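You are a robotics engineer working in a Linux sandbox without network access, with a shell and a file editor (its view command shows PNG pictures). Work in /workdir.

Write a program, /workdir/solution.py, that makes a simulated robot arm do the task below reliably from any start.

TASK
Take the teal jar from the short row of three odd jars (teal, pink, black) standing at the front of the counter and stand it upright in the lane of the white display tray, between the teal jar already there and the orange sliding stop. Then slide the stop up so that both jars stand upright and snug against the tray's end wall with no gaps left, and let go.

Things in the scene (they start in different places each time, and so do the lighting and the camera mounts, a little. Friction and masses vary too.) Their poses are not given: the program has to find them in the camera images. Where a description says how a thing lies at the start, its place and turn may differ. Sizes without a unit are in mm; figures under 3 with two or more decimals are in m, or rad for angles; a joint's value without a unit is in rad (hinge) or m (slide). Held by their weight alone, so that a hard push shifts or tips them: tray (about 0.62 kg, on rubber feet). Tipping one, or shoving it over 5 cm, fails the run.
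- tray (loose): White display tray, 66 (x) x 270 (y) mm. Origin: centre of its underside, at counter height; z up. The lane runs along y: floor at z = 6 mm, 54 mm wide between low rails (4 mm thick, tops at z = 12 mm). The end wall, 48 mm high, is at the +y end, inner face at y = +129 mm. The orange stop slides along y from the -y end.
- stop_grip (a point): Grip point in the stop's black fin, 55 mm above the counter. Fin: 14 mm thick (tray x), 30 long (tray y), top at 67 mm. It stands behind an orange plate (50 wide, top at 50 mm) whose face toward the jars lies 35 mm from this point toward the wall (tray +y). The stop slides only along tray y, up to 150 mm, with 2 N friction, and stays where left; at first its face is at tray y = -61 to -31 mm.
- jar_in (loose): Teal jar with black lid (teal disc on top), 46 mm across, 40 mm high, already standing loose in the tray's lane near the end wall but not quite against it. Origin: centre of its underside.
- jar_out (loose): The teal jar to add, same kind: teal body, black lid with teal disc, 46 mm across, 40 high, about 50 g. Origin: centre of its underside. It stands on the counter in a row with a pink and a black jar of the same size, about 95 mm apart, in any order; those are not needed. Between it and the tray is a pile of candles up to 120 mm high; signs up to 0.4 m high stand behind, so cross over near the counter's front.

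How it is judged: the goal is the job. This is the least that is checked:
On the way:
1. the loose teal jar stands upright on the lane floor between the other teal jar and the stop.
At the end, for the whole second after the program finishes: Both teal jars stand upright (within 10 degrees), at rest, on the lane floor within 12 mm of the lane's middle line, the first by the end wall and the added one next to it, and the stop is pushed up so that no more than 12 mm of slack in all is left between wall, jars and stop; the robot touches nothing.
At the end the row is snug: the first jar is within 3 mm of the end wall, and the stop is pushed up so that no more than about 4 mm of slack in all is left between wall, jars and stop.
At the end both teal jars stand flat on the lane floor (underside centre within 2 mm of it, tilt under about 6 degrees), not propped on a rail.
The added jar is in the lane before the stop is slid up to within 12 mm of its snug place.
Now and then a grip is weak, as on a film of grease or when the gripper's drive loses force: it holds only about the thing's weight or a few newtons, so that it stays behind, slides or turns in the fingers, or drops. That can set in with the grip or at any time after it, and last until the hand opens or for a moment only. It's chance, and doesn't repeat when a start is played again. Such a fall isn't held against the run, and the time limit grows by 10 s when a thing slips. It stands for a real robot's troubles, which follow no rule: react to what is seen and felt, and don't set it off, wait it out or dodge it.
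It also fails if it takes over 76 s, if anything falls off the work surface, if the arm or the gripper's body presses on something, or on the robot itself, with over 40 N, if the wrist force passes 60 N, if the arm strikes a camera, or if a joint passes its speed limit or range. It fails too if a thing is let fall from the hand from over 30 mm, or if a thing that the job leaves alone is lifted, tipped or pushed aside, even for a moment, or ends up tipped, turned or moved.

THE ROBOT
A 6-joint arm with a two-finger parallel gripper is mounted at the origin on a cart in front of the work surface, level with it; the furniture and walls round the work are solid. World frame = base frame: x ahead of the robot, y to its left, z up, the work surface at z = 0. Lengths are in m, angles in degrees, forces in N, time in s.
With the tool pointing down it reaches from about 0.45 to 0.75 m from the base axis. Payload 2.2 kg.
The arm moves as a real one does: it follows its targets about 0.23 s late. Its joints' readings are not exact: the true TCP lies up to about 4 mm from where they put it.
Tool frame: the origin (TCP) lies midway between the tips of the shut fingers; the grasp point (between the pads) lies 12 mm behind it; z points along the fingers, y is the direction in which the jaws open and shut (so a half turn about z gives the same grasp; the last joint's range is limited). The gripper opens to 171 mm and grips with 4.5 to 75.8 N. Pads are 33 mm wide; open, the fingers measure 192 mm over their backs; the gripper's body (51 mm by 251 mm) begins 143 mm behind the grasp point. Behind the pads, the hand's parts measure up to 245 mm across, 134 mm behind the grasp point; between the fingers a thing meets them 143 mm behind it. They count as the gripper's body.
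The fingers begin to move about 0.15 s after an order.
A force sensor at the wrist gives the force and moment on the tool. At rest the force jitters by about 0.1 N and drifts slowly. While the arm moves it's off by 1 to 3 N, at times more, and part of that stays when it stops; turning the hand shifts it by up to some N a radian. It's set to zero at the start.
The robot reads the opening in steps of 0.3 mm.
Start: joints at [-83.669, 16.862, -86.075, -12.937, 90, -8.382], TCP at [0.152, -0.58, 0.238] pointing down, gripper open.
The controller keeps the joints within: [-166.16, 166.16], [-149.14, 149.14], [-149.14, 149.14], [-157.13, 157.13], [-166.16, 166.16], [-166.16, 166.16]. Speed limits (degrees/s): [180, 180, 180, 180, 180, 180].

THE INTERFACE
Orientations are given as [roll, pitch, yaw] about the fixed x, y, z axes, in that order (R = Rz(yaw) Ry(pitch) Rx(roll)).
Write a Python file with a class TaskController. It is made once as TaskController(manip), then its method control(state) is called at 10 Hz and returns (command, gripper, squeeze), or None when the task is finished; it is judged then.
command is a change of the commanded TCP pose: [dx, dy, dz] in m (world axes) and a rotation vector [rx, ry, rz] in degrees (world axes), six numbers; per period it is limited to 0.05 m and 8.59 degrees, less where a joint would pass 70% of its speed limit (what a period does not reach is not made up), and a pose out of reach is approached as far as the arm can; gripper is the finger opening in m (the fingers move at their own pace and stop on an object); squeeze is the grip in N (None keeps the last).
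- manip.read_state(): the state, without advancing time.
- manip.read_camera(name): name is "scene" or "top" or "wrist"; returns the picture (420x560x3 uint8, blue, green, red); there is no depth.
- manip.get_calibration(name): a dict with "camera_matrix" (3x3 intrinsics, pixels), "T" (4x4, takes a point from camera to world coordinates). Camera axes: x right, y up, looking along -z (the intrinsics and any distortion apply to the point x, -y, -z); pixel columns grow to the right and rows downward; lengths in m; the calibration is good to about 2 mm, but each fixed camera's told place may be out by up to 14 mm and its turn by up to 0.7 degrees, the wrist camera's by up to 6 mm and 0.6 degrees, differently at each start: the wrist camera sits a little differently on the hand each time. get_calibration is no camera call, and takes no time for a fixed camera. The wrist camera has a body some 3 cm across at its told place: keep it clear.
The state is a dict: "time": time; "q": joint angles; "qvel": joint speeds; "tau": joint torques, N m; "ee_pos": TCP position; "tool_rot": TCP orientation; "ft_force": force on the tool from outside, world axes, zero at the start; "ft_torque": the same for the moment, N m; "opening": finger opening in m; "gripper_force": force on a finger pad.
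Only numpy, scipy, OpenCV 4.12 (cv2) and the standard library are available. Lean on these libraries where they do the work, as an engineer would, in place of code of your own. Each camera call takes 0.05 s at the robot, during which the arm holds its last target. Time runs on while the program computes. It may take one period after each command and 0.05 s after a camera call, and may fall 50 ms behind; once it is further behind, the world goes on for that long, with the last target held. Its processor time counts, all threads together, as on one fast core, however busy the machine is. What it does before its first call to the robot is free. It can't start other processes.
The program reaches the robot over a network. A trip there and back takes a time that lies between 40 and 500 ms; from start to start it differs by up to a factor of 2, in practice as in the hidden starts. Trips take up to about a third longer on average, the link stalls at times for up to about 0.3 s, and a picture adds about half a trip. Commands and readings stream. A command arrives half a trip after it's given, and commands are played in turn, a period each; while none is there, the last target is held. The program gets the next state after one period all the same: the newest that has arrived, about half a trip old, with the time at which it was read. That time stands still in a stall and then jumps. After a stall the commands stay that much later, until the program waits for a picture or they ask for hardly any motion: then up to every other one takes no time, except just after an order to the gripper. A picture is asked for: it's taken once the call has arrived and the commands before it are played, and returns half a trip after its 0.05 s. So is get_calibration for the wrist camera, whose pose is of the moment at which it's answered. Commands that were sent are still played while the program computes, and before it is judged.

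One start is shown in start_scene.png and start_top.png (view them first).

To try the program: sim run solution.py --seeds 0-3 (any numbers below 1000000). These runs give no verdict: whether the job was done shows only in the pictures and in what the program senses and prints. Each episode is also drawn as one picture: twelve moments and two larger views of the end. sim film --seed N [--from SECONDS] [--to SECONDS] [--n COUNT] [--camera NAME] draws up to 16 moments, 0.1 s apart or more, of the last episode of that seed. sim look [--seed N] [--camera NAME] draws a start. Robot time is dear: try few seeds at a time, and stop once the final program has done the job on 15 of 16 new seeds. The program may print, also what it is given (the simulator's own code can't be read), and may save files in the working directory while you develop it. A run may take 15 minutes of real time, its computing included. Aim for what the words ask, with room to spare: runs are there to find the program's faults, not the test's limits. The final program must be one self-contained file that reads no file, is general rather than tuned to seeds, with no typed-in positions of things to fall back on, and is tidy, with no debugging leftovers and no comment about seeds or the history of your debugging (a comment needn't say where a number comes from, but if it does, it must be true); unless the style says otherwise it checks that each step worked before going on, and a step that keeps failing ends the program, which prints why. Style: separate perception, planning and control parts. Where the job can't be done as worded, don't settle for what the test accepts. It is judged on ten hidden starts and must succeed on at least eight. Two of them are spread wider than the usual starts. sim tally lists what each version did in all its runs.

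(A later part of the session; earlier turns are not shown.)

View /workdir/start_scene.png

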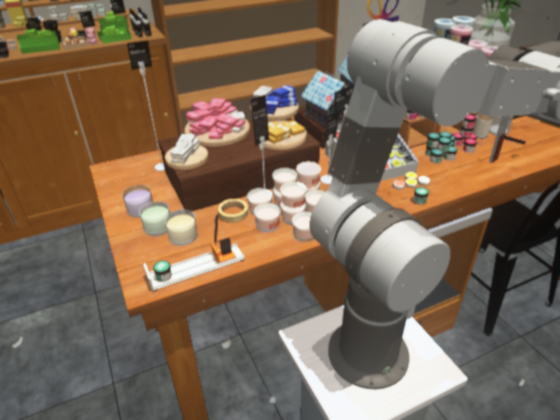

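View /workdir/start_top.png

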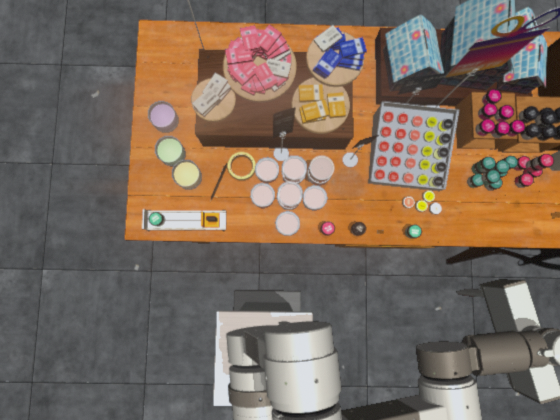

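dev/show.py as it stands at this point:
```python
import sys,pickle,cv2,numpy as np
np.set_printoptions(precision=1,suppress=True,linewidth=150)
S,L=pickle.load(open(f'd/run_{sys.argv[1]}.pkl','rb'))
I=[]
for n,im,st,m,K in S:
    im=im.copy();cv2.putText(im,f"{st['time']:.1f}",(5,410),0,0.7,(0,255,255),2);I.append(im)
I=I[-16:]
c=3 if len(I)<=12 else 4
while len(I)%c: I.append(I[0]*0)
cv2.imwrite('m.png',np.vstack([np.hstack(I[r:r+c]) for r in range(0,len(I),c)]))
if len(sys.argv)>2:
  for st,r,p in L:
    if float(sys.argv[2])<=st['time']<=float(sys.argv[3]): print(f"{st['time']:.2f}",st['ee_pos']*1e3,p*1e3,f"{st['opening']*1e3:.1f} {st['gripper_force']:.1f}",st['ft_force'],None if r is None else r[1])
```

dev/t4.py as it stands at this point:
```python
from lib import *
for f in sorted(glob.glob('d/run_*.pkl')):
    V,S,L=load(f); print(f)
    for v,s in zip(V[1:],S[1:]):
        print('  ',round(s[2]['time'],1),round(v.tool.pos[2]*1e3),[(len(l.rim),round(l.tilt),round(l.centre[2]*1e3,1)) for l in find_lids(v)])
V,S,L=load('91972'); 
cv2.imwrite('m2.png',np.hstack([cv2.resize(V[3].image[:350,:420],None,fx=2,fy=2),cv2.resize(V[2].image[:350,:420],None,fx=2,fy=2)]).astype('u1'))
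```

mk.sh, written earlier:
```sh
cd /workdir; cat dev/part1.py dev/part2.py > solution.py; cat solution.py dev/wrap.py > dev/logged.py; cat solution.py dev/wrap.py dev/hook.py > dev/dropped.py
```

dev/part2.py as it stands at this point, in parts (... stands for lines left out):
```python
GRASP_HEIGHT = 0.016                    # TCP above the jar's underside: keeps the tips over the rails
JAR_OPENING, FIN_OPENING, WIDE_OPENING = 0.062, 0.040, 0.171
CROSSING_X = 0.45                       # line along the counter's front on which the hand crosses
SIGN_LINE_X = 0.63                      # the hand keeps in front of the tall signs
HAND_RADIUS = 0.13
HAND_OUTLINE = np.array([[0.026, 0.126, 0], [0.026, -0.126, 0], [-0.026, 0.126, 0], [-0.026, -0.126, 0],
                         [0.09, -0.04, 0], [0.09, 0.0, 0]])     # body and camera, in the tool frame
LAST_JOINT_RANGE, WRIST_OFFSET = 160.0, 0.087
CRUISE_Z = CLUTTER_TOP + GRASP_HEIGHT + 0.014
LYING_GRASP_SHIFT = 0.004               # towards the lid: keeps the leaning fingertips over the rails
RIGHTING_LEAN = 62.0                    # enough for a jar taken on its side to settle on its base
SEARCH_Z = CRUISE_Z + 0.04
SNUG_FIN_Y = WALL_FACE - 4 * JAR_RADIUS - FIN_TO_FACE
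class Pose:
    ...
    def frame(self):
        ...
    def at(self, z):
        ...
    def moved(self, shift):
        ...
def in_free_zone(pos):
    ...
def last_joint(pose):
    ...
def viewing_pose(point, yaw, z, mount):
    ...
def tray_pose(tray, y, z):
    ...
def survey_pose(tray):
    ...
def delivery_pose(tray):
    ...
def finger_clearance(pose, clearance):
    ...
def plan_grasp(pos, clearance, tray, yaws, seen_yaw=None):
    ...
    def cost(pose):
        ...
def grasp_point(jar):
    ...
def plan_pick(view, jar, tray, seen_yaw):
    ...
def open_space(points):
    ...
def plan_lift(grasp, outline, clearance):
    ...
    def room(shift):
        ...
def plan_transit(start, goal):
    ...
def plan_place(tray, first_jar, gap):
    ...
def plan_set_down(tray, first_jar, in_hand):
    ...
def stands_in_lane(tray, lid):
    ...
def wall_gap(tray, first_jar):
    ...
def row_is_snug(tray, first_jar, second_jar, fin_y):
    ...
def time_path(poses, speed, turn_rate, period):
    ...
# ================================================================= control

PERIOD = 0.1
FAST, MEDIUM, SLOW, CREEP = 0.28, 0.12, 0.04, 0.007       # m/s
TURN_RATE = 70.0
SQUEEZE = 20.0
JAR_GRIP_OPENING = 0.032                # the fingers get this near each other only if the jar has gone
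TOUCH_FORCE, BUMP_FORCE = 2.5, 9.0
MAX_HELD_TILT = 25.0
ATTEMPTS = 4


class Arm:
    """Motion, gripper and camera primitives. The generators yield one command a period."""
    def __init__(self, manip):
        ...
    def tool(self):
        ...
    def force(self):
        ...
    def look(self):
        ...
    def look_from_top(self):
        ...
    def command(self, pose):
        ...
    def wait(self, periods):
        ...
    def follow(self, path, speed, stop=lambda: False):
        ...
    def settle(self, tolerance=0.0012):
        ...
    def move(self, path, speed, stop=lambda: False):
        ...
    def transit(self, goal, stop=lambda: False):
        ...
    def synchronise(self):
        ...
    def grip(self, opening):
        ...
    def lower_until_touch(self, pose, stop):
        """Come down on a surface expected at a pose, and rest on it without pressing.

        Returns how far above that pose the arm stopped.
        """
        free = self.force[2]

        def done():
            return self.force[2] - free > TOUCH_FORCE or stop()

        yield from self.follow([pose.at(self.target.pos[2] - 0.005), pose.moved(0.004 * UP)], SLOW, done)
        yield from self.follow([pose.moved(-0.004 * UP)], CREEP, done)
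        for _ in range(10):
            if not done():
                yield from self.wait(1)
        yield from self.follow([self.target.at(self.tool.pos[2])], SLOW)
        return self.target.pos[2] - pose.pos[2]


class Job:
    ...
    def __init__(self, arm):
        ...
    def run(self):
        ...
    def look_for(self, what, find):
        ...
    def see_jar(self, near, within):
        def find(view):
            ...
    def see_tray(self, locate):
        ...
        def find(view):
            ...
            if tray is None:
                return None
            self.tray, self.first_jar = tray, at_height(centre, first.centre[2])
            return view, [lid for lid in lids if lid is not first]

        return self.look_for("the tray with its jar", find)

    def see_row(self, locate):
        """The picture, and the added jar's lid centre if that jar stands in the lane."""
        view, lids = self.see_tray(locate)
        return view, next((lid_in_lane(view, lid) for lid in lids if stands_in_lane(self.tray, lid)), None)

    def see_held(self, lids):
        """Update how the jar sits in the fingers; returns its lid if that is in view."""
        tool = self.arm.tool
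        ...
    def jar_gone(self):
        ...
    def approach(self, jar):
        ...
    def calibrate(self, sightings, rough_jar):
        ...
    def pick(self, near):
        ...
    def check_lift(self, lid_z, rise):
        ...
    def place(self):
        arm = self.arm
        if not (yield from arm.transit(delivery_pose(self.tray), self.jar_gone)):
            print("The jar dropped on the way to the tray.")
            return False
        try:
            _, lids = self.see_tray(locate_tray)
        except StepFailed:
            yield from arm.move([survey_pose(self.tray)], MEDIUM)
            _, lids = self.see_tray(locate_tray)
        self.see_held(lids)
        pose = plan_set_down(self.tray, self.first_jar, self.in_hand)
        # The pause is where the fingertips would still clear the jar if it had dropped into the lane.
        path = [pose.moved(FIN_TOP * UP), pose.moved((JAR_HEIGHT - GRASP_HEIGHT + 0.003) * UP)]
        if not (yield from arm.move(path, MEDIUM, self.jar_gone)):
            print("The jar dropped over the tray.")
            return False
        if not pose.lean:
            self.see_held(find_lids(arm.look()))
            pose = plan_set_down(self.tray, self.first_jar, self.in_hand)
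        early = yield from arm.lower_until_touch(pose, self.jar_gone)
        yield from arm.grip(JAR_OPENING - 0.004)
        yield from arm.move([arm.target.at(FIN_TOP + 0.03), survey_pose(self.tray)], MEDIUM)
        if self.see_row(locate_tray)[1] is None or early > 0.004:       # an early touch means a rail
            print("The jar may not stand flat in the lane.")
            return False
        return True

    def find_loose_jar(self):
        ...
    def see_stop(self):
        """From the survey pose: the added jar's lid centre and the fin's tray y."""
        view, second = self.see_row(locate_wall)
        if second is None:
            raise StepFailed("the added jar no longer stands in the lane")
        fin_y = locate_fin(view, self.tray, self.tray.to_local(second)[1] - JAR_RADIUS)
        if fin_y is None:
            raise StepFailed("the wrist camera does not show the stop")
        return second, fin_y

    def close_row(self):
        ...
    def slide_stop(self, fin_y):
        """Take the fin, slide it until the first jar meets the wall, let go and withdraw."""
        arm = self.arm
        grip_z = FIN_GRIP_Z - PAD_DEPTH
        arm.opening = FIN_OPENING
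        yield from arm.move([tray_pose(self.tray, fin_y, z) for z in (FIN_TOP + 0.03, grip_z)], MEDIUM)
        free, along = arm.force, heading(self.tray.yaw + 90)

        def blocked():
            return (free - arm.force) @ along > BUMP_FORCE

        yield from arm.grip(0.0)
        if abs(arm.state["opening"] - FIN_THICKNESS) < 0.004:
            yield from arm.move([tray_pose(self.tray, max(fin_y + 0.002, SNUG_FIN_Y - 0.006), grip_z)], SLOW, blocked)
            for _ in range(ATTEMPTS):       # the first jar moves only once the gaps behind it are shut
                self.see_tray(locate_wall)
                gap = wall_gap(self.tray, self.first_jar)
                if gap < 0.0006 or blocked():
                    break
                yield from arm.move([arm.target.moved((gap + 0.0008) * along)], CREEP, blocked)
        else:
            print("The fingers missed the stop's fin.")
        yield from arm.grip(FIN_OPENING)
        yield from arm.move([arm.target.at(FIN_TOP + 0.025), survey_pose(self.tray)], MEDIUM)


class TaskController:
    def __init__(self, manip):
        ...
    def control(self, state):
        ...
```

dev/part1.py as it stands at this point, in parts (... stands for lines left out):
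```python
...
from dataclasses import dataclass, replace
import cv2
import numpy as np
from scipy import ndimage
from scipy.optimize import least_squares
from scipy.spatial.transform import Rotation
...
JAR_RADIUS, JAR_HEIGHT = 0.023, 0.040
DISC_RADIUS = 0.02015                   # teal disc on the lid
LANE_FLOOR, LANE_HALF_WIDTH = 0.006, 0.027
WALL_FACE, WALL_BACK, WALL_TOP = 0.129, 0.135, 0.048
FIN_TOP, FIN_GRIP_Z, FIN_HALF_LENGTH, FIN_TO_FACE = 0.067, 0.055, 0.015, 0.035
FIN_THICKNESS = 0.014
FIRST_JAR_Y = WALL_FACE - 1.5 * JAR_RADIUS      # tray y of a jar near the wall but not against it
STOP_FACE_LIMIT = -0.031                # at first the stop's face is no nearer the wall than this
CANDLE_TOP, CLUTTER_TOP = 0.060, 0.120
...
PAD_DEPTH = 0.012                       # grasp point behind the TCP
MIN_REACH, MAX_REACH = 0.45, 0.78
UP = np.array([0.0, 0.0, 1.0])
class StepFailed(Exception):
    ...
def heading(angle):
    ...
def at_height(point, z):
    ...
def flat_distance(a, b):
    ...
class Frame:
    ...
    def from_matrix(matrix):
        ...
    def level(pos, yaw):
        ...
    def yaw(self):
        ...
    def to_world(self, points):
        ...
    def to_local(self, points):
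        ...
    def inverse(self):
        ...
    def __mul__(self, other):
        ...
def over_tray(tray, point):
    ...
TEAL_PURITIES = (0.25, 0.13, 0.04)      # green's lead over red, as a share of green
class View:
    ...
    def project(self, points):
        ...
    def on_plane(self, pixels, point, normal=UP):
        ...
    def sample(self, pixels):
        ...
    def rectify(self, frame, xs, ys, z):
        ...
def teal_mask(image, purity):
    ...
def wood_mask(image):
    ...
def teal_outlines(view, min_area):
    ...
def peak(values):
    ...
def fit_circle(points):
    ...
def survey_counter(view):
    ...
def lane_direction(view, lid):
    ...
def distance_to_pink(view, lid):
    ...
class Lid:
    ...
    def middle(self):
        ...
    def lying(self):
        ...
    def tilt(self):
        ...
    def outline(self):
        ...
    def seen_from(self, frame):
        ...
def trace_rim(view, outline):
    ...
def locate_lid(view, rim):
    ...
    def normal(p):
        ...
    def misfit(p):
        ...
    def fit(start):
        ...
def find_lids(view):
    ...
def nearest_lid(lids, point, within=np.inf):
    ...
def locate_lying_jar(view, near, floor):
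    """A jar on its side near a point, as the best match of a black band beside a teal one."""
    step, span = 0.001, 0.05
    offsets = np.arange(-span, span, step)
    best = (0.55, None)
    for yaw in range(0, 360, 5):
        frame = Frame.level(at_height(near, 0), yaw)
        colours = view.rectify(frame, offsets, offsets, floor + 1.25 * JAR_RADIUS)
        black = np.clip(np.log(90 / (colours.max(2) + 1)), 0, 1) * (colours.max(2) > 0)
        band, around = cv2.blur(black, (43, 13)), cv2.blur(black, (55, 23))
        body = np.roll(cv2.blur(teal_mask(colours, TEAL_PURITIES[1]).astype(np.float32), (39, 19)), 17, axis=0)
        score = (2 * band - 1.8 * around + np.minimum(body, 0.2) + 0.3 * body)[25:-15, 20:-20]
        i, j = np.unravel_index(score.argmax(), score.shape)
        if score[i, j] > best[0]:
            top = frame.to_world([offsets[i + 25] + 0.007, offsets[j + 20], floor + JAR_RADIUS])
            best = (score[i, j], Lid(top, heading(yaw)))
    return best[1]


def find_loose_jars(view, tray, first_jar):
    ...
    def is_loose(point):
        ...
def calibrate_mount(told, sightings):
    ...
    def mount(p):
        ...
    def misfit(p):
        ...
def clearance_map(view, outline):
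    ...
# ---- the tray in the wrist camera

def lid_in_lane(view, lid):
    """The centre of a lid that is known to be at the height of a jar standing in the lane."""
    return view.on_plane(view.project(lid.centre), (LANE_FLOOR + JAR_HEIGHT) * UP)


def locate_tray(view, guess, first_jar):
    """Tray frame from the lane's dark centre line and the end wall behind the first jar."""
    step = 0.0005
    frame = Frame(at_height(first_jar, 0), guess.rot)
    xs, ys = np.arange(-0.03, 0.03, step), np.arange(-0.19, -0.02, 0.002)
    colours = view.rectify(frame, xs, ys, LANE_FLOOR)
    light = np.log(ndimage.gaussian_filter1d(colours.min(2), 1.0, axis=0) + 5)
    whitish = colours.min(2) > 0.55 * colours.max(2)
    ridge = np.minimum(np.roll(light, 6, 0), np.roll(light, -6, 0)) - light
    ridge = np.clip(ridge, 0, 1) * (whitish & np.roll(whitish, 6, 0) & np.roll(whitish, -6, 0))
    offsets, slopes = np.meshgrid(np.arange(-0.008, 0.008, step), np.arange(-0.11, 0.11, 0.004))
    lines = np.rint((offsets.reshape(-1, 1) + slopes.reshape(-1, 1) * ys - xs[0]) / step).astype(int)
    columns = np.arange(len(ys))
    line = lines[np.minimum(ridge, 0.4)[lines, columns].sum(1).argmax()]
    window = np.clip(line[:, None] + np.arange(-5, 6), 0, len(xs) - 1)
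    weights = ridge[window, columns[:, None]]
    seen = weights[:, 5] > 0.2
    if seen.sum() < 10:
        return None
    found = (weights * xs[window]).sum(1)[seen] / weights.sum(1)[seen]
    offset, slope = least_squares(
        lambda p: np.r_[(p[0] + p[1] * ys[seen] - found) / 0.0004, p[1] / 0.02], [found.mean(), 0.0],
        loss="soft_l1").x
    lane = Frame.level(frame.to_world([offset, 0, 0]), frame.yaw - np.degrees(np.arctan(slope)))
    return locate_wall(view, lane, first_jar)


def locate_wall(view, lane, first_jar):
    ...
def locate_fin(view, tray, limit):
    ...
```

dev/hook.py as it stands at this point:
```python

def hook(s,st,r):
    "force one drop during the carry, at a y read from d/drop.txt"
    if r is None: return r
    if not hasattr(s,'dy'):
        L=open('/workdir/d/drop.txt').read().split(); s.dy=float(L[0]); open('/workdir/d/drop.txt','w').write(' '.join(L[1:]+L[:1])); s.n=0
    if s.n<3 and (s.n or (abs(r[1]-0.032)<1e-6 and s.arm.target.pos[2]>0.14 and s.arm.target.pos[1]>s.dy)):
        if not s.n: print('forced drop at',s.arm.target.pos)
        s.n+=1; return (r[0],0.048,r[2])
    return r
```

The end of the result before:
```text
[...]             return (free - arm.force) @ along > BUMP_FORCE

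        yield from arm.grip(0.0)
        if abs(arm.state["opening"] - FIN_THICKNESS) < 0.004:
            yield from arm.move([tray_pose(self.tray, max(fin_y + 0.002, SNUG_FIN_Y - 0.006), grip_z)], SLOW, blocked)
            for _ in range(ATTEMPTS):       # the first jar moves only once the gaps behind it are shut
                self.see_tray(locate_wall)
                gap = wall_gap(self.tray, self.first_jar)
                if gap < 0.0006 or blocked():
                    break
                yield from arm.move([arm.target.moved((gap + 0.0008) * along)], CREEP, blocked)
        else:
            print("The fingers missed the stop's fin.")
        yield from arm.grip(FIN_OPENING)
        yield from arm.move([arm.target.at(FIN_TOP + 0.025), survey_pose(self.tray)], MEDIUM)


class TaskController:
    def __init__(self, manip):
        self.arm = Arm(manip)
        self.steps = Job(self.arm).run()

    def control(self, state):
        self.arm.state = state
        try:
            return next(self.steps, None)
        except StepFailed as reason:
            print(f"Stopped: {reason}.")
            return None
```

```bash
cd /workdir; python3 - <<'E'
s=open('dev/part2.py').read()
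def rep(a,b):
    global s
    assert a in s,a
    s=s.replace(a,b)
rep('''        free = self.force[2]

        def done():
            return self.force[2] - free > TOUCH_FORCE or stop()

        yield from self.follow([pose.at(self.target.pos[2] - 0.005), pose.moved(0.004 * UP)], SLOW, done)
        yield from self.follow([pose.moved(-0.004 * UP)], CREEP, done)
        for _ in range(10):
            if not done():
                yield from self.wait(1)
''','''        free = self.force[2]
        loads = {}

        def feels(limit):               # two readings in a row, as motion puts spikes on the sensor
            loads[self.state["time"]] = self.force[2] - free
            return min(list(loads.values())[-2:]) > limit or stop()

        path = [pose.at(self.target.pos[2] - 0.005), pose.moved(0.004 * UP)]
        yield from self.follow(path, SLOW, lambda: feels(BUMP_FORCE))
        yield from self.follow([pose.moved(-0.004 * UP)], CREEP, lambda: feels(TOUCH_FORCE))
        for _ in range(12):
            if not feels(TOUCH_FORCE):
                yield from self.wait(1)
''')
rep("TOUCH_FORCE, BUMP_FORCE = 2.5, 9.0","TOUCH_FORCE, BUMP_FORCE = 3.0, 9.0")
rep('''    def see_row(self, locate):
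        """The picture, and the added jar's lid centre if that jar stands in the lane."""
        view, lids = self.see_tray(locate)''','''    def see_row(self):
        """The picture, and the added jar's lid centre if that jar stands in the lane."""
        view, lids = self.see_tray(lambda *sight: locate_tray(*sight) or locate_wall(*sight))''')
rep("self.see_row(locate_tray)[1]","self.see_row()[1]")
rep("self.see_row(locate_wall)","self.see_row()")
a=s.index("        free, along = arm.force"); b=s.index("class TaskController")
s=s[:a]+'''        try:
            yield from self.push_fin(tray_pose(self.tray, max(fin_y + 0.002, SNUG_FIN_Y - 0.006), grip_z))
        except StepFailed as reason:
            print(f"The push was broken off: {reason}.")
        yield from arm.grip(FIN_OPENING)
        yield from arm.move([arm.target.at(FIN_TOP + 0.025), survey_pose(self.tray)], MEDIUM)

    def push_fin(self, nearly_snug):
        arm = self.arm
        free, along = arm.force, heading(self.tray.yaw + 90)

        def blocked():
            return (free - arm.force) @ along > BUMP_FORCE

        yield from arm.grip(0.0)
        if abs(arm.state["opening"] - FIN_THICKNESS) > 0.004:
            raise StepFailed("the fingers missed the stop's fin")
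        yield from arm.move([nearly_snug], SLOW, blocked)
        for _ in range(ATTEMPTS):           # the first jar moves only once the gaps behind it are shut
            self.see_tray(locate_wall)
            gap = wall_gap(self.tray, self.first_jar)
            if gap < 0.0006 or blocked():
                return
            yield from arm.move([arm.target.moved((gap + 0.0008) * along)], CREEP, blocked)


'''+s[b:]
open('dev/part2.py','w').write(s)
s=open('dev/part1.py').read()
rep('''    """A jar on its side near a point, as the best match of a black band beside a teal one."""''','''    """A jar on its side near a point, as the best match of a black band beside a teal one.

    The grid's x runs along the jar towards its lid; its cells, and so the box sizes, are in mm.
    """''')
rep('''def locate_tray(view, guess, first_jar):
    """Tray frame from the lane's dark centre line and the end wall behind the first jar."""''','''def locate_tray(view, guess, first_jar):
    """Tray frame from the lane's dark centre line and the end wall behind the first jar, or None."""''')
rep('''    offsets, slopes = np.meshgrid''','''    # Vote for the straight line with the most ridge on it, then fit it to the ridge's middles.
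    offsets, slopes = np.meshgrid''')
open('dev/part1.py','w').write(s)
E
cat > dev/hook.py <<'E'

def hook(s,st,r):
    "force one drop at a stage read from d/drop.txt"
    if r is None: return r
    if not hasattr(s,'dy'):
        L=open('/workdir/d/drop.txt').read().split(); s.dy=L[0]; open('/workdir/d/drop.txt','w').write(' '.join(L[1:]+L[:1])); s.n=0
    p=s.arm.target.pos; held=abs(r[1]-0.032)<1e-6
    if s.dy=='fin':
        if r[1]==0.0 and s.n<16:
            s.n+=1
            if s.n>9: return (r[0],0.017,r[2])
        return r
    go={'lift':p[2]>0.1,'lane':p[1]>0.1 and p[2]<0.08}.get(s.dy)
    if go is None: go=p[2]>0.14 and p[1]>float(s.dy)
    if s.n<3 and (s.n or (held and go)):
        if not s.n: print('forced drop at',p)
        s.n+=1; return (r[0],0.048,r[2])
    return r
E
sh dev/mk.sh; echo "0.03 lift lane fin" > d/drop.txt; for s in 14 13 15 11; do sim run dev/dropped.py --seeds $s; done
```

```text
seed 14: ran (48.4 s, 0.49 s of it while the program computed)
  peaks (forces smoothed over 0.04 s; joint_speed as a share of its limit): {'wrist_N': 8.56, 'joint_speed': 0.44}
  printed:
    [12.7] forced drop at [0.45   0.0376 0.15  ]
    [14.3] The jar dropped on the way to the tray.
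    [34.3] early -2.2
    [38.4] row: wall gap 13.5 between 33.1 slack 77.5 x 1.5 -4.0 [0.4648 0.2412]
    [47.1] row: wall gap 0.0 between 0.3 slack -0.1 x 3.1 -3.4 [0.4647 0.2412]
    [47.1] Done: both jars stand snug in the lane.
    [47.1] log 728_441 mount corr [ 2.4984 -1.2706 -2.1327]
    [47.1] grip events [(13.0, 0.0, 46.7)]
seed 14 drawn, picture: /workdir/pics/film_32_14.png
1 run
seed 13: ran (70.77 s, 0.37 s of it while the program computed)
  peaks (forces smoothed over 0.04 s; joint_speed as a share of its limit): {'wrist_N': 38.71, 'joint_speed': 0.42}
  printed:
    [10.6] forced drop at [ 0.4272 -0.2092  0.1021]
    [12.1] The jar dropped on the way to the tray.
    [37.6] early 20.2
    [41.5] The jar may not stand flat in the lane.
    [56.9] early -2.3
    [60.0] row: wall gap 18.5 between 11.9 slack 82.5 x 1.6 1.5 [0.4698 0.2761]
    [69.4] row: wall gap 0.3 between 0.5 slack 1.0 x 4.4 3.4 [0.4691 0.2764]
    [69.4] Done: both jars stand snug in the lane.
    [69.4] log 432_640 mount corr [ 0.5438 -3.0108  0.2025]
    [69.4] grip events [(10.9, 0.0, 46.1)]
seed 13 drawn, picture: /workdir/pics/film_33_13.png
1 run
seed 15: ran (58.98 s, 0.12 s of it while the program computed)
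  peaks (forces smoothed over 0.04 s; joint_speed as a share of its limit): {'wrist_N': 15.25, 'joint_speed': 0.39}
  printed:
    [12.2] The jar did not come up in a firm grip.
    [27.0] forced drop at [0.4634 0.3408 0.078 ]
    [28.2] The jar dropped over the tray.
    [44.7] early 2.0
    [47.8] row: wall gap 18.0 between 12.4 slack 75.0 x -3.5 -0.6 [0.4593 0.3129]
    [57.5] row: wall gap 0.2 between 0.2 slack 0.1 x -2.2 0.0 [0.4576 0.3132]
    [57.5] Done: both jars stand snug in the lane.
    [57.5] log 995_522 mount corr [1.3001 4.5952 2.0431]
    [57.5] grip events [(10.8, 1.7, 45.8), (27.3, 8.4, 45.8), (27.4, 0.0, 47.6)]
seed 15 drawn, picture: /workdir/pics/film_34_15.png
1 run
seed 11: ran (48.86 s, 0.1 s of it while the program computed)
  peaks (forces smoothed over 0.04 s; joint_speed as a share of its limit): {'wrist_N': 13.53, 'joint_speed': 0.38}
  printed:
    [10.8] The jar did not come up in a firm grip.
    [28.9] early -1.0
    [32.0] row: wall gap 5.3 between 11.8 slack 83.5 x -1.6 2.4 [0.4642 0.2234]
    [47.5] Stopped: the added jar no longer stands in the lane.
    [47.5] log 561_438 mount corr [ 4.2232 -1.8318 -1.9614]
    [47.5] grip events [(9.7, 2.2, 45.8), (34.6, 20.0, 14.0), (35.4, 0.0, 16.2), (36.1, 20.2, 14.0)]
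seed 11 drawn, picture: /workdir/pics/film_35_11.png
1 run
```

```bash
cd /workdir; python3 dev/show.py 432_640 35.5 38; cp m.png m2.png; python3 dev/show.py 561_438 34.5 42 | awk 'NR%2==0'; python3 dev/t4.py | grep -A20 561_438
```

View /workdir/m2.png

View /workdir/m.png

```text
35.50 [469.1 298.5  93.2] [468.9 301.   59.8] 45.4 19.9 [ 0.8 -0.2 -0.3] 0.032
35.60 [469.7 299.1  90.3] [468.9 301.   54. ] 45.4 19.9 [ 0.7 -0.3 -0.6] 0.032
35.70 [470.1 299.4  83.9] [468.9 301.   54. ] 45.4 19.9 [-0.2 -1.5 -0.2] 0.032
35.80 [470.  299.7  74.5] [468.9 301.   54. ] 45.4 19.9 [ 0.4 -0.4 -1.1] 0.032
35.90 [469.6 299.8  64.7] [468.9 301.   54. ] 45.4 19.9 [ 0.6 -0.5 -1.3] 0.032
35.99 [469.1 300.1  58.5] [468.9 301.   54. ] 45.4 19.9 [ 0.7 -0.7 -2.9] 0.032
36.10 [469.1 300.6  55.9] [468.9 301.   54. ] 45.4 19.9 [ 1.  -0.3 -1.3] 0.032
36.20 [469.5 300.8  55.3] [468.9 301.   54. ] 45.4 19.9 [ 1.  -0.4 -1.1] 0.032
36.30 [469.4 300.9  54.9] [468.9 301.   50.2] 45.4 19.9 [ 1.  -0.1 -0.7] 0.032
36.31 [469.4 300.9  54.8] [468.9 301.   46.4] 45.4 19.9 [ 0.9 -0.1 -0.8] 0.032
36.50 [469.2 301.   54.3] [468.9 301.   42.5] 45.4 19.9 [ 1.2 -0.2 -1.3] 0.032
36.60 [469.2 301.   54.2] [468.9 301.   38.7] 45.4 19.9 [ 0.9 -0.3 -1.1] 0.032
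36.69 [469.3 301.1  53.5] [468.9 301.   34.9] 45.4 19.9 [ 1.  -0.1 -0.6] 0.032
36.80 [469.2 301.1  50.7] [468.9 301.   31. ] 45.4 19.9 [ 1.2  0.1 -1.1] 0.032
36.89 [469.1 301.3  47.9] [468.9 301.   30.4] 45.4 19.9 [ 0.  -0.5  1.2] 0.032
37.00 [471.4 302.4  47.4] [468.9 301.   29.7] 45.4 20.0 [-2.  -1.5 11.1] 0.032
37.09 [473.4 303.5  47.2] [468.9 301.   33.2] 45.4 20.0 [-2.9 -2.5 19.3] 0.032
37.18 [475.3 304.6  47.1] [468.9 301.   36.7] 45.4 20.1 [-6.2 -4.  28.2] 0.032
37.31 [477.2 305.5  46.4] [468.9 301.   40.2] 45.4 20.1 [-6.2 -3.8 35. ] 0.032
37.40 [477.6 305.7  45.5] [468.9 301.   43.7] 45.4 20.0 [-8.9 -6.1 38. ] 0.032
37.48 [477.7 305.7  45.2] [468.9 301.   47.2] 45.4 20.0 [-7.2 -5.1 35.9] 0.032
37.60 [477.5 305.1  45.3] [468.9 301.   47.2] 45.4 20.0 [-1.1 -0.1 25.9] 0.057999999999999996
37.69 [476.4 304.2  45.3] [468.9 301.   47.2] 45.4 20.0 [ 2.8  2.  16.4] 0.057999999999999996
37.80 [474.4 303.   45.4] [468.9 301.   47.2] 45.4 20.0 [ 2.3  1.1 10.4] 0.057999999999999996
37.90 [472.3 302.   45.7] [468.9 301.   47.2] 45.4 20.0 [1.4 0.1 5. ] 0.057999999999999996
38.00 [470.5 301.   45.4] [468.9 301.   47.2] 47.0 0.0 [ 1.  -0.4 -0.8] 0.057999999999999996
34.62 [448.6 143.7  42.8] [449.4 147.2  43. ] 14.0 20.0 [-1.4  0.2  1.2] 0.0
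34.73 [448.6 143.7  42.8] [450.9 154.8  43. ] 14.0 20.0 [-1.1  0.2  0.9] 0.0
35.02 [449.  145.7  42.8] [452.4 162.4  43. ] 14.0 20.0 [-3.3 -1.1  5.3] 0.017
35.22 [449.5 148.7  42.8] [453.8 170.   43. ] 14.0 20.0 [-4.  -0.7  5.5] 0.017
35.42 [450.8 155.3  42.6] [455.3 177.6  43. ] 16.2 0.0 [-0.4 -0.1 -0.8] 0.017
35.62 [452.4 163.1  42.7] [456.8 185.2  43. ] 17.1 0.0 [-0.2  0.5  0.1] 0.0
35.81 [453.8 169.4  42.6] [458.3 192.8  43. ] 17.1 1.1 [-1.  -1.9  2. ] 0.0
36.02 [455.3 177.5  42.6] [459.8 200.4  43. ] 17.1 1.1 [-0.9 -2.3  0.7] 0.0
36.20 [456.3 184.8  42.4] [461.2 208.   43. ] 14.0 20.3 [-1.9 -1.7 -0.2] 0.0
36.42 [457.9 193.1  42.4] [462.7 215.6  43. ] 14.0 20.2 [-2.  -1.7 -0.8] 0.0
36.62 [459.5 200.7  42.5] [463.5 219.4  43. ] 14.0 20.7 [-0.4 -1.4 -3.5] 0.0
36.82 [461.  208.4  42.5] [463.5 219.4  43. ] 14.0 20.7 [ 0.1 -2.1 -4.9] 0.0
37.02 [462.4 215.9  42.5] [463.5 219.4  43. ] 14.0 20.7 [-0.3 -0.5 -5.5] 0.0
37.22 [463.  218.9  42.6] [463.5 219.4  43. ] 14.0 20.7 [-0.1 -0.5 -5. ] 0.0
37.68 [463.4 219.6  42.8] [463.7 220.7  43. ] 14.0 20.7 [-0.3 -0.1 -5.6] 0.0
37.89 [463.5 219.9  42.8] [464. 222.  43.] 14.0 20.8 [-0.3 -0.2 -5.6] 0.0
38.08 [463.8 220.9  42.9] [464.2 223.3  43. ] 14.0 20.9 [-0.1 -0.1 -5.8] 0.0
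38.28 [464.  222.2  42.9] [464.5 224.6  43. ] 14.0 20.9 [-0.2 -0.2 -5.8] 0.0
38.49 [464.3 223.5  42.9] [464.7 225.9  43. ] 14.0 20.9 [-0.1 -0.2 -6. ] 0.0
38.67 [464.5 224.6  42.8] [465.  227.2  43. ] 14.0 20.9 [ 0.  -0.4 -5.8] 0.0
38.88 [464.8 226.   42.8] [465.1 227.8  43. ] 14.0 20.9 [-0.  -0.4 -5.6] 0.0
39.08 [465.  227.3  42.8] [465.1 227.8  43. ] 14.0 20.9 [ 0.  -0.5 -5.4] 0.0
39.43 [465.1 227.9  42.8] [465.3 229.1  43. ] 14.0 20.9 [-0.2 -0.2 -5.6] 0.0
39.67 [465.2 228.2  42.9] [465.6 230.4  43. ] 14.0 20.9 [-0.2 -0.2 -5.6] 0.0
39.87 [465.4 229.1  42.9] [465.8 231.7  43. ] 14.0 20.9 [-0.1 -0.1 -5.6] 0.0
40.07 [465.6 230.4  42.8] [466.1 233.   43. ] 14.0 20.9 [-0.2 -0.2 -5.6] 0.0
40.25 [465.8 231.5  42.8] [466.4 234.3  43. ] 14.0 20.9 [ 0.  -0.1 -5.7] 0.0
40.47 [466.1 232.9  42.8] [466.6 235.6  43. ] 14.0 20.9 [ 0.1 -0.  -5.9] 0.0
40.67 [466.4 234.2  42.8] [466.7 236.2  43. ] 14.0 20.9 [-0.  -0.1 -5.7] 0.0
40.87 [466.6 235.5  42.8] [466.7 236.2  43. ] 14.0 20.9 [-0.1 -0.2 -5.5] 0.0
41.07 [466.7 236.2  42.8] [466.9 236.9  43. ] 14.0 20.9 [ 0.1 -0.3 -5.6] 0.0
41.48 [466.8 236.4  42.8] [467.1 238.2  43. ] 14.0 20.9 [ 0.  -0.5 -5.6] 0.0
41.68 [466.9 237.1  42.9] [467.4 239.4  43. ] 14.0 20.9 [-0.1 -0.5 -5.5] 0.0
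41.88 [467.2 238.3  42.9] [467.6 240.7  43. ] 14.0 20.9 [-0.1 -0.3 -5.6] 0.0
d/run_561_438.pkl
   3.3 161 [(60, 0, np.float64(38.1))]
   7.1 135 [(60, 0, np.float64(38.0))]
   10.6 30 [(60, 0, np.float64(38.2))]
   14.0 190 [(60, 0, np.float64(39.4))]
   15.4 160 [(60, 0, np.float64(38.6))]
   17.0 135 [(60, 0, np.float64(39.5))]
   20.6 30 [(60, 0, np.float64(52.9))]
   25.2 105 [(60, 0, np.float64(127.6)), (60, 0, np.float64(45.3))]
   26.9 50 [(60, 0, np.float64(72.3)), (60, 0, np.float64(44.6))]
   31.8 150 [(60, 0, np.float64(45.4)), (60, 0, np.float64(46.4))]
   32.0 150 [(60, 0, np.float64(45.9)), (60, 0, np.float64(46.2))]
   37.6 43 [(60, 0, np.float64(45.3)), (60, 0, np.float64(45.7))]
   39.4 43 [(60, 0, np.float64(45.3)), (60, 0, np.float64(45.7))]
   41.3 43 [(60, 0, np.float64(45.2)), (60, 0, np.float64(45.6))]
   43.1 43 [(60, 0, np.float64(45.2)), (60, 0, np.float64(45.6))]
   47.5 150 [(60, 0, np.float64(46.0)), (60, 0, np.float64(46.9))]
d/run_56723.pkl
   4.1 161 [(60, 0, np.float64(40.9))]
   7.7 135 [(60, 0, np.float64(42.8))]
   11.7 31 [(60, 0, np.float64(54.8))]
```

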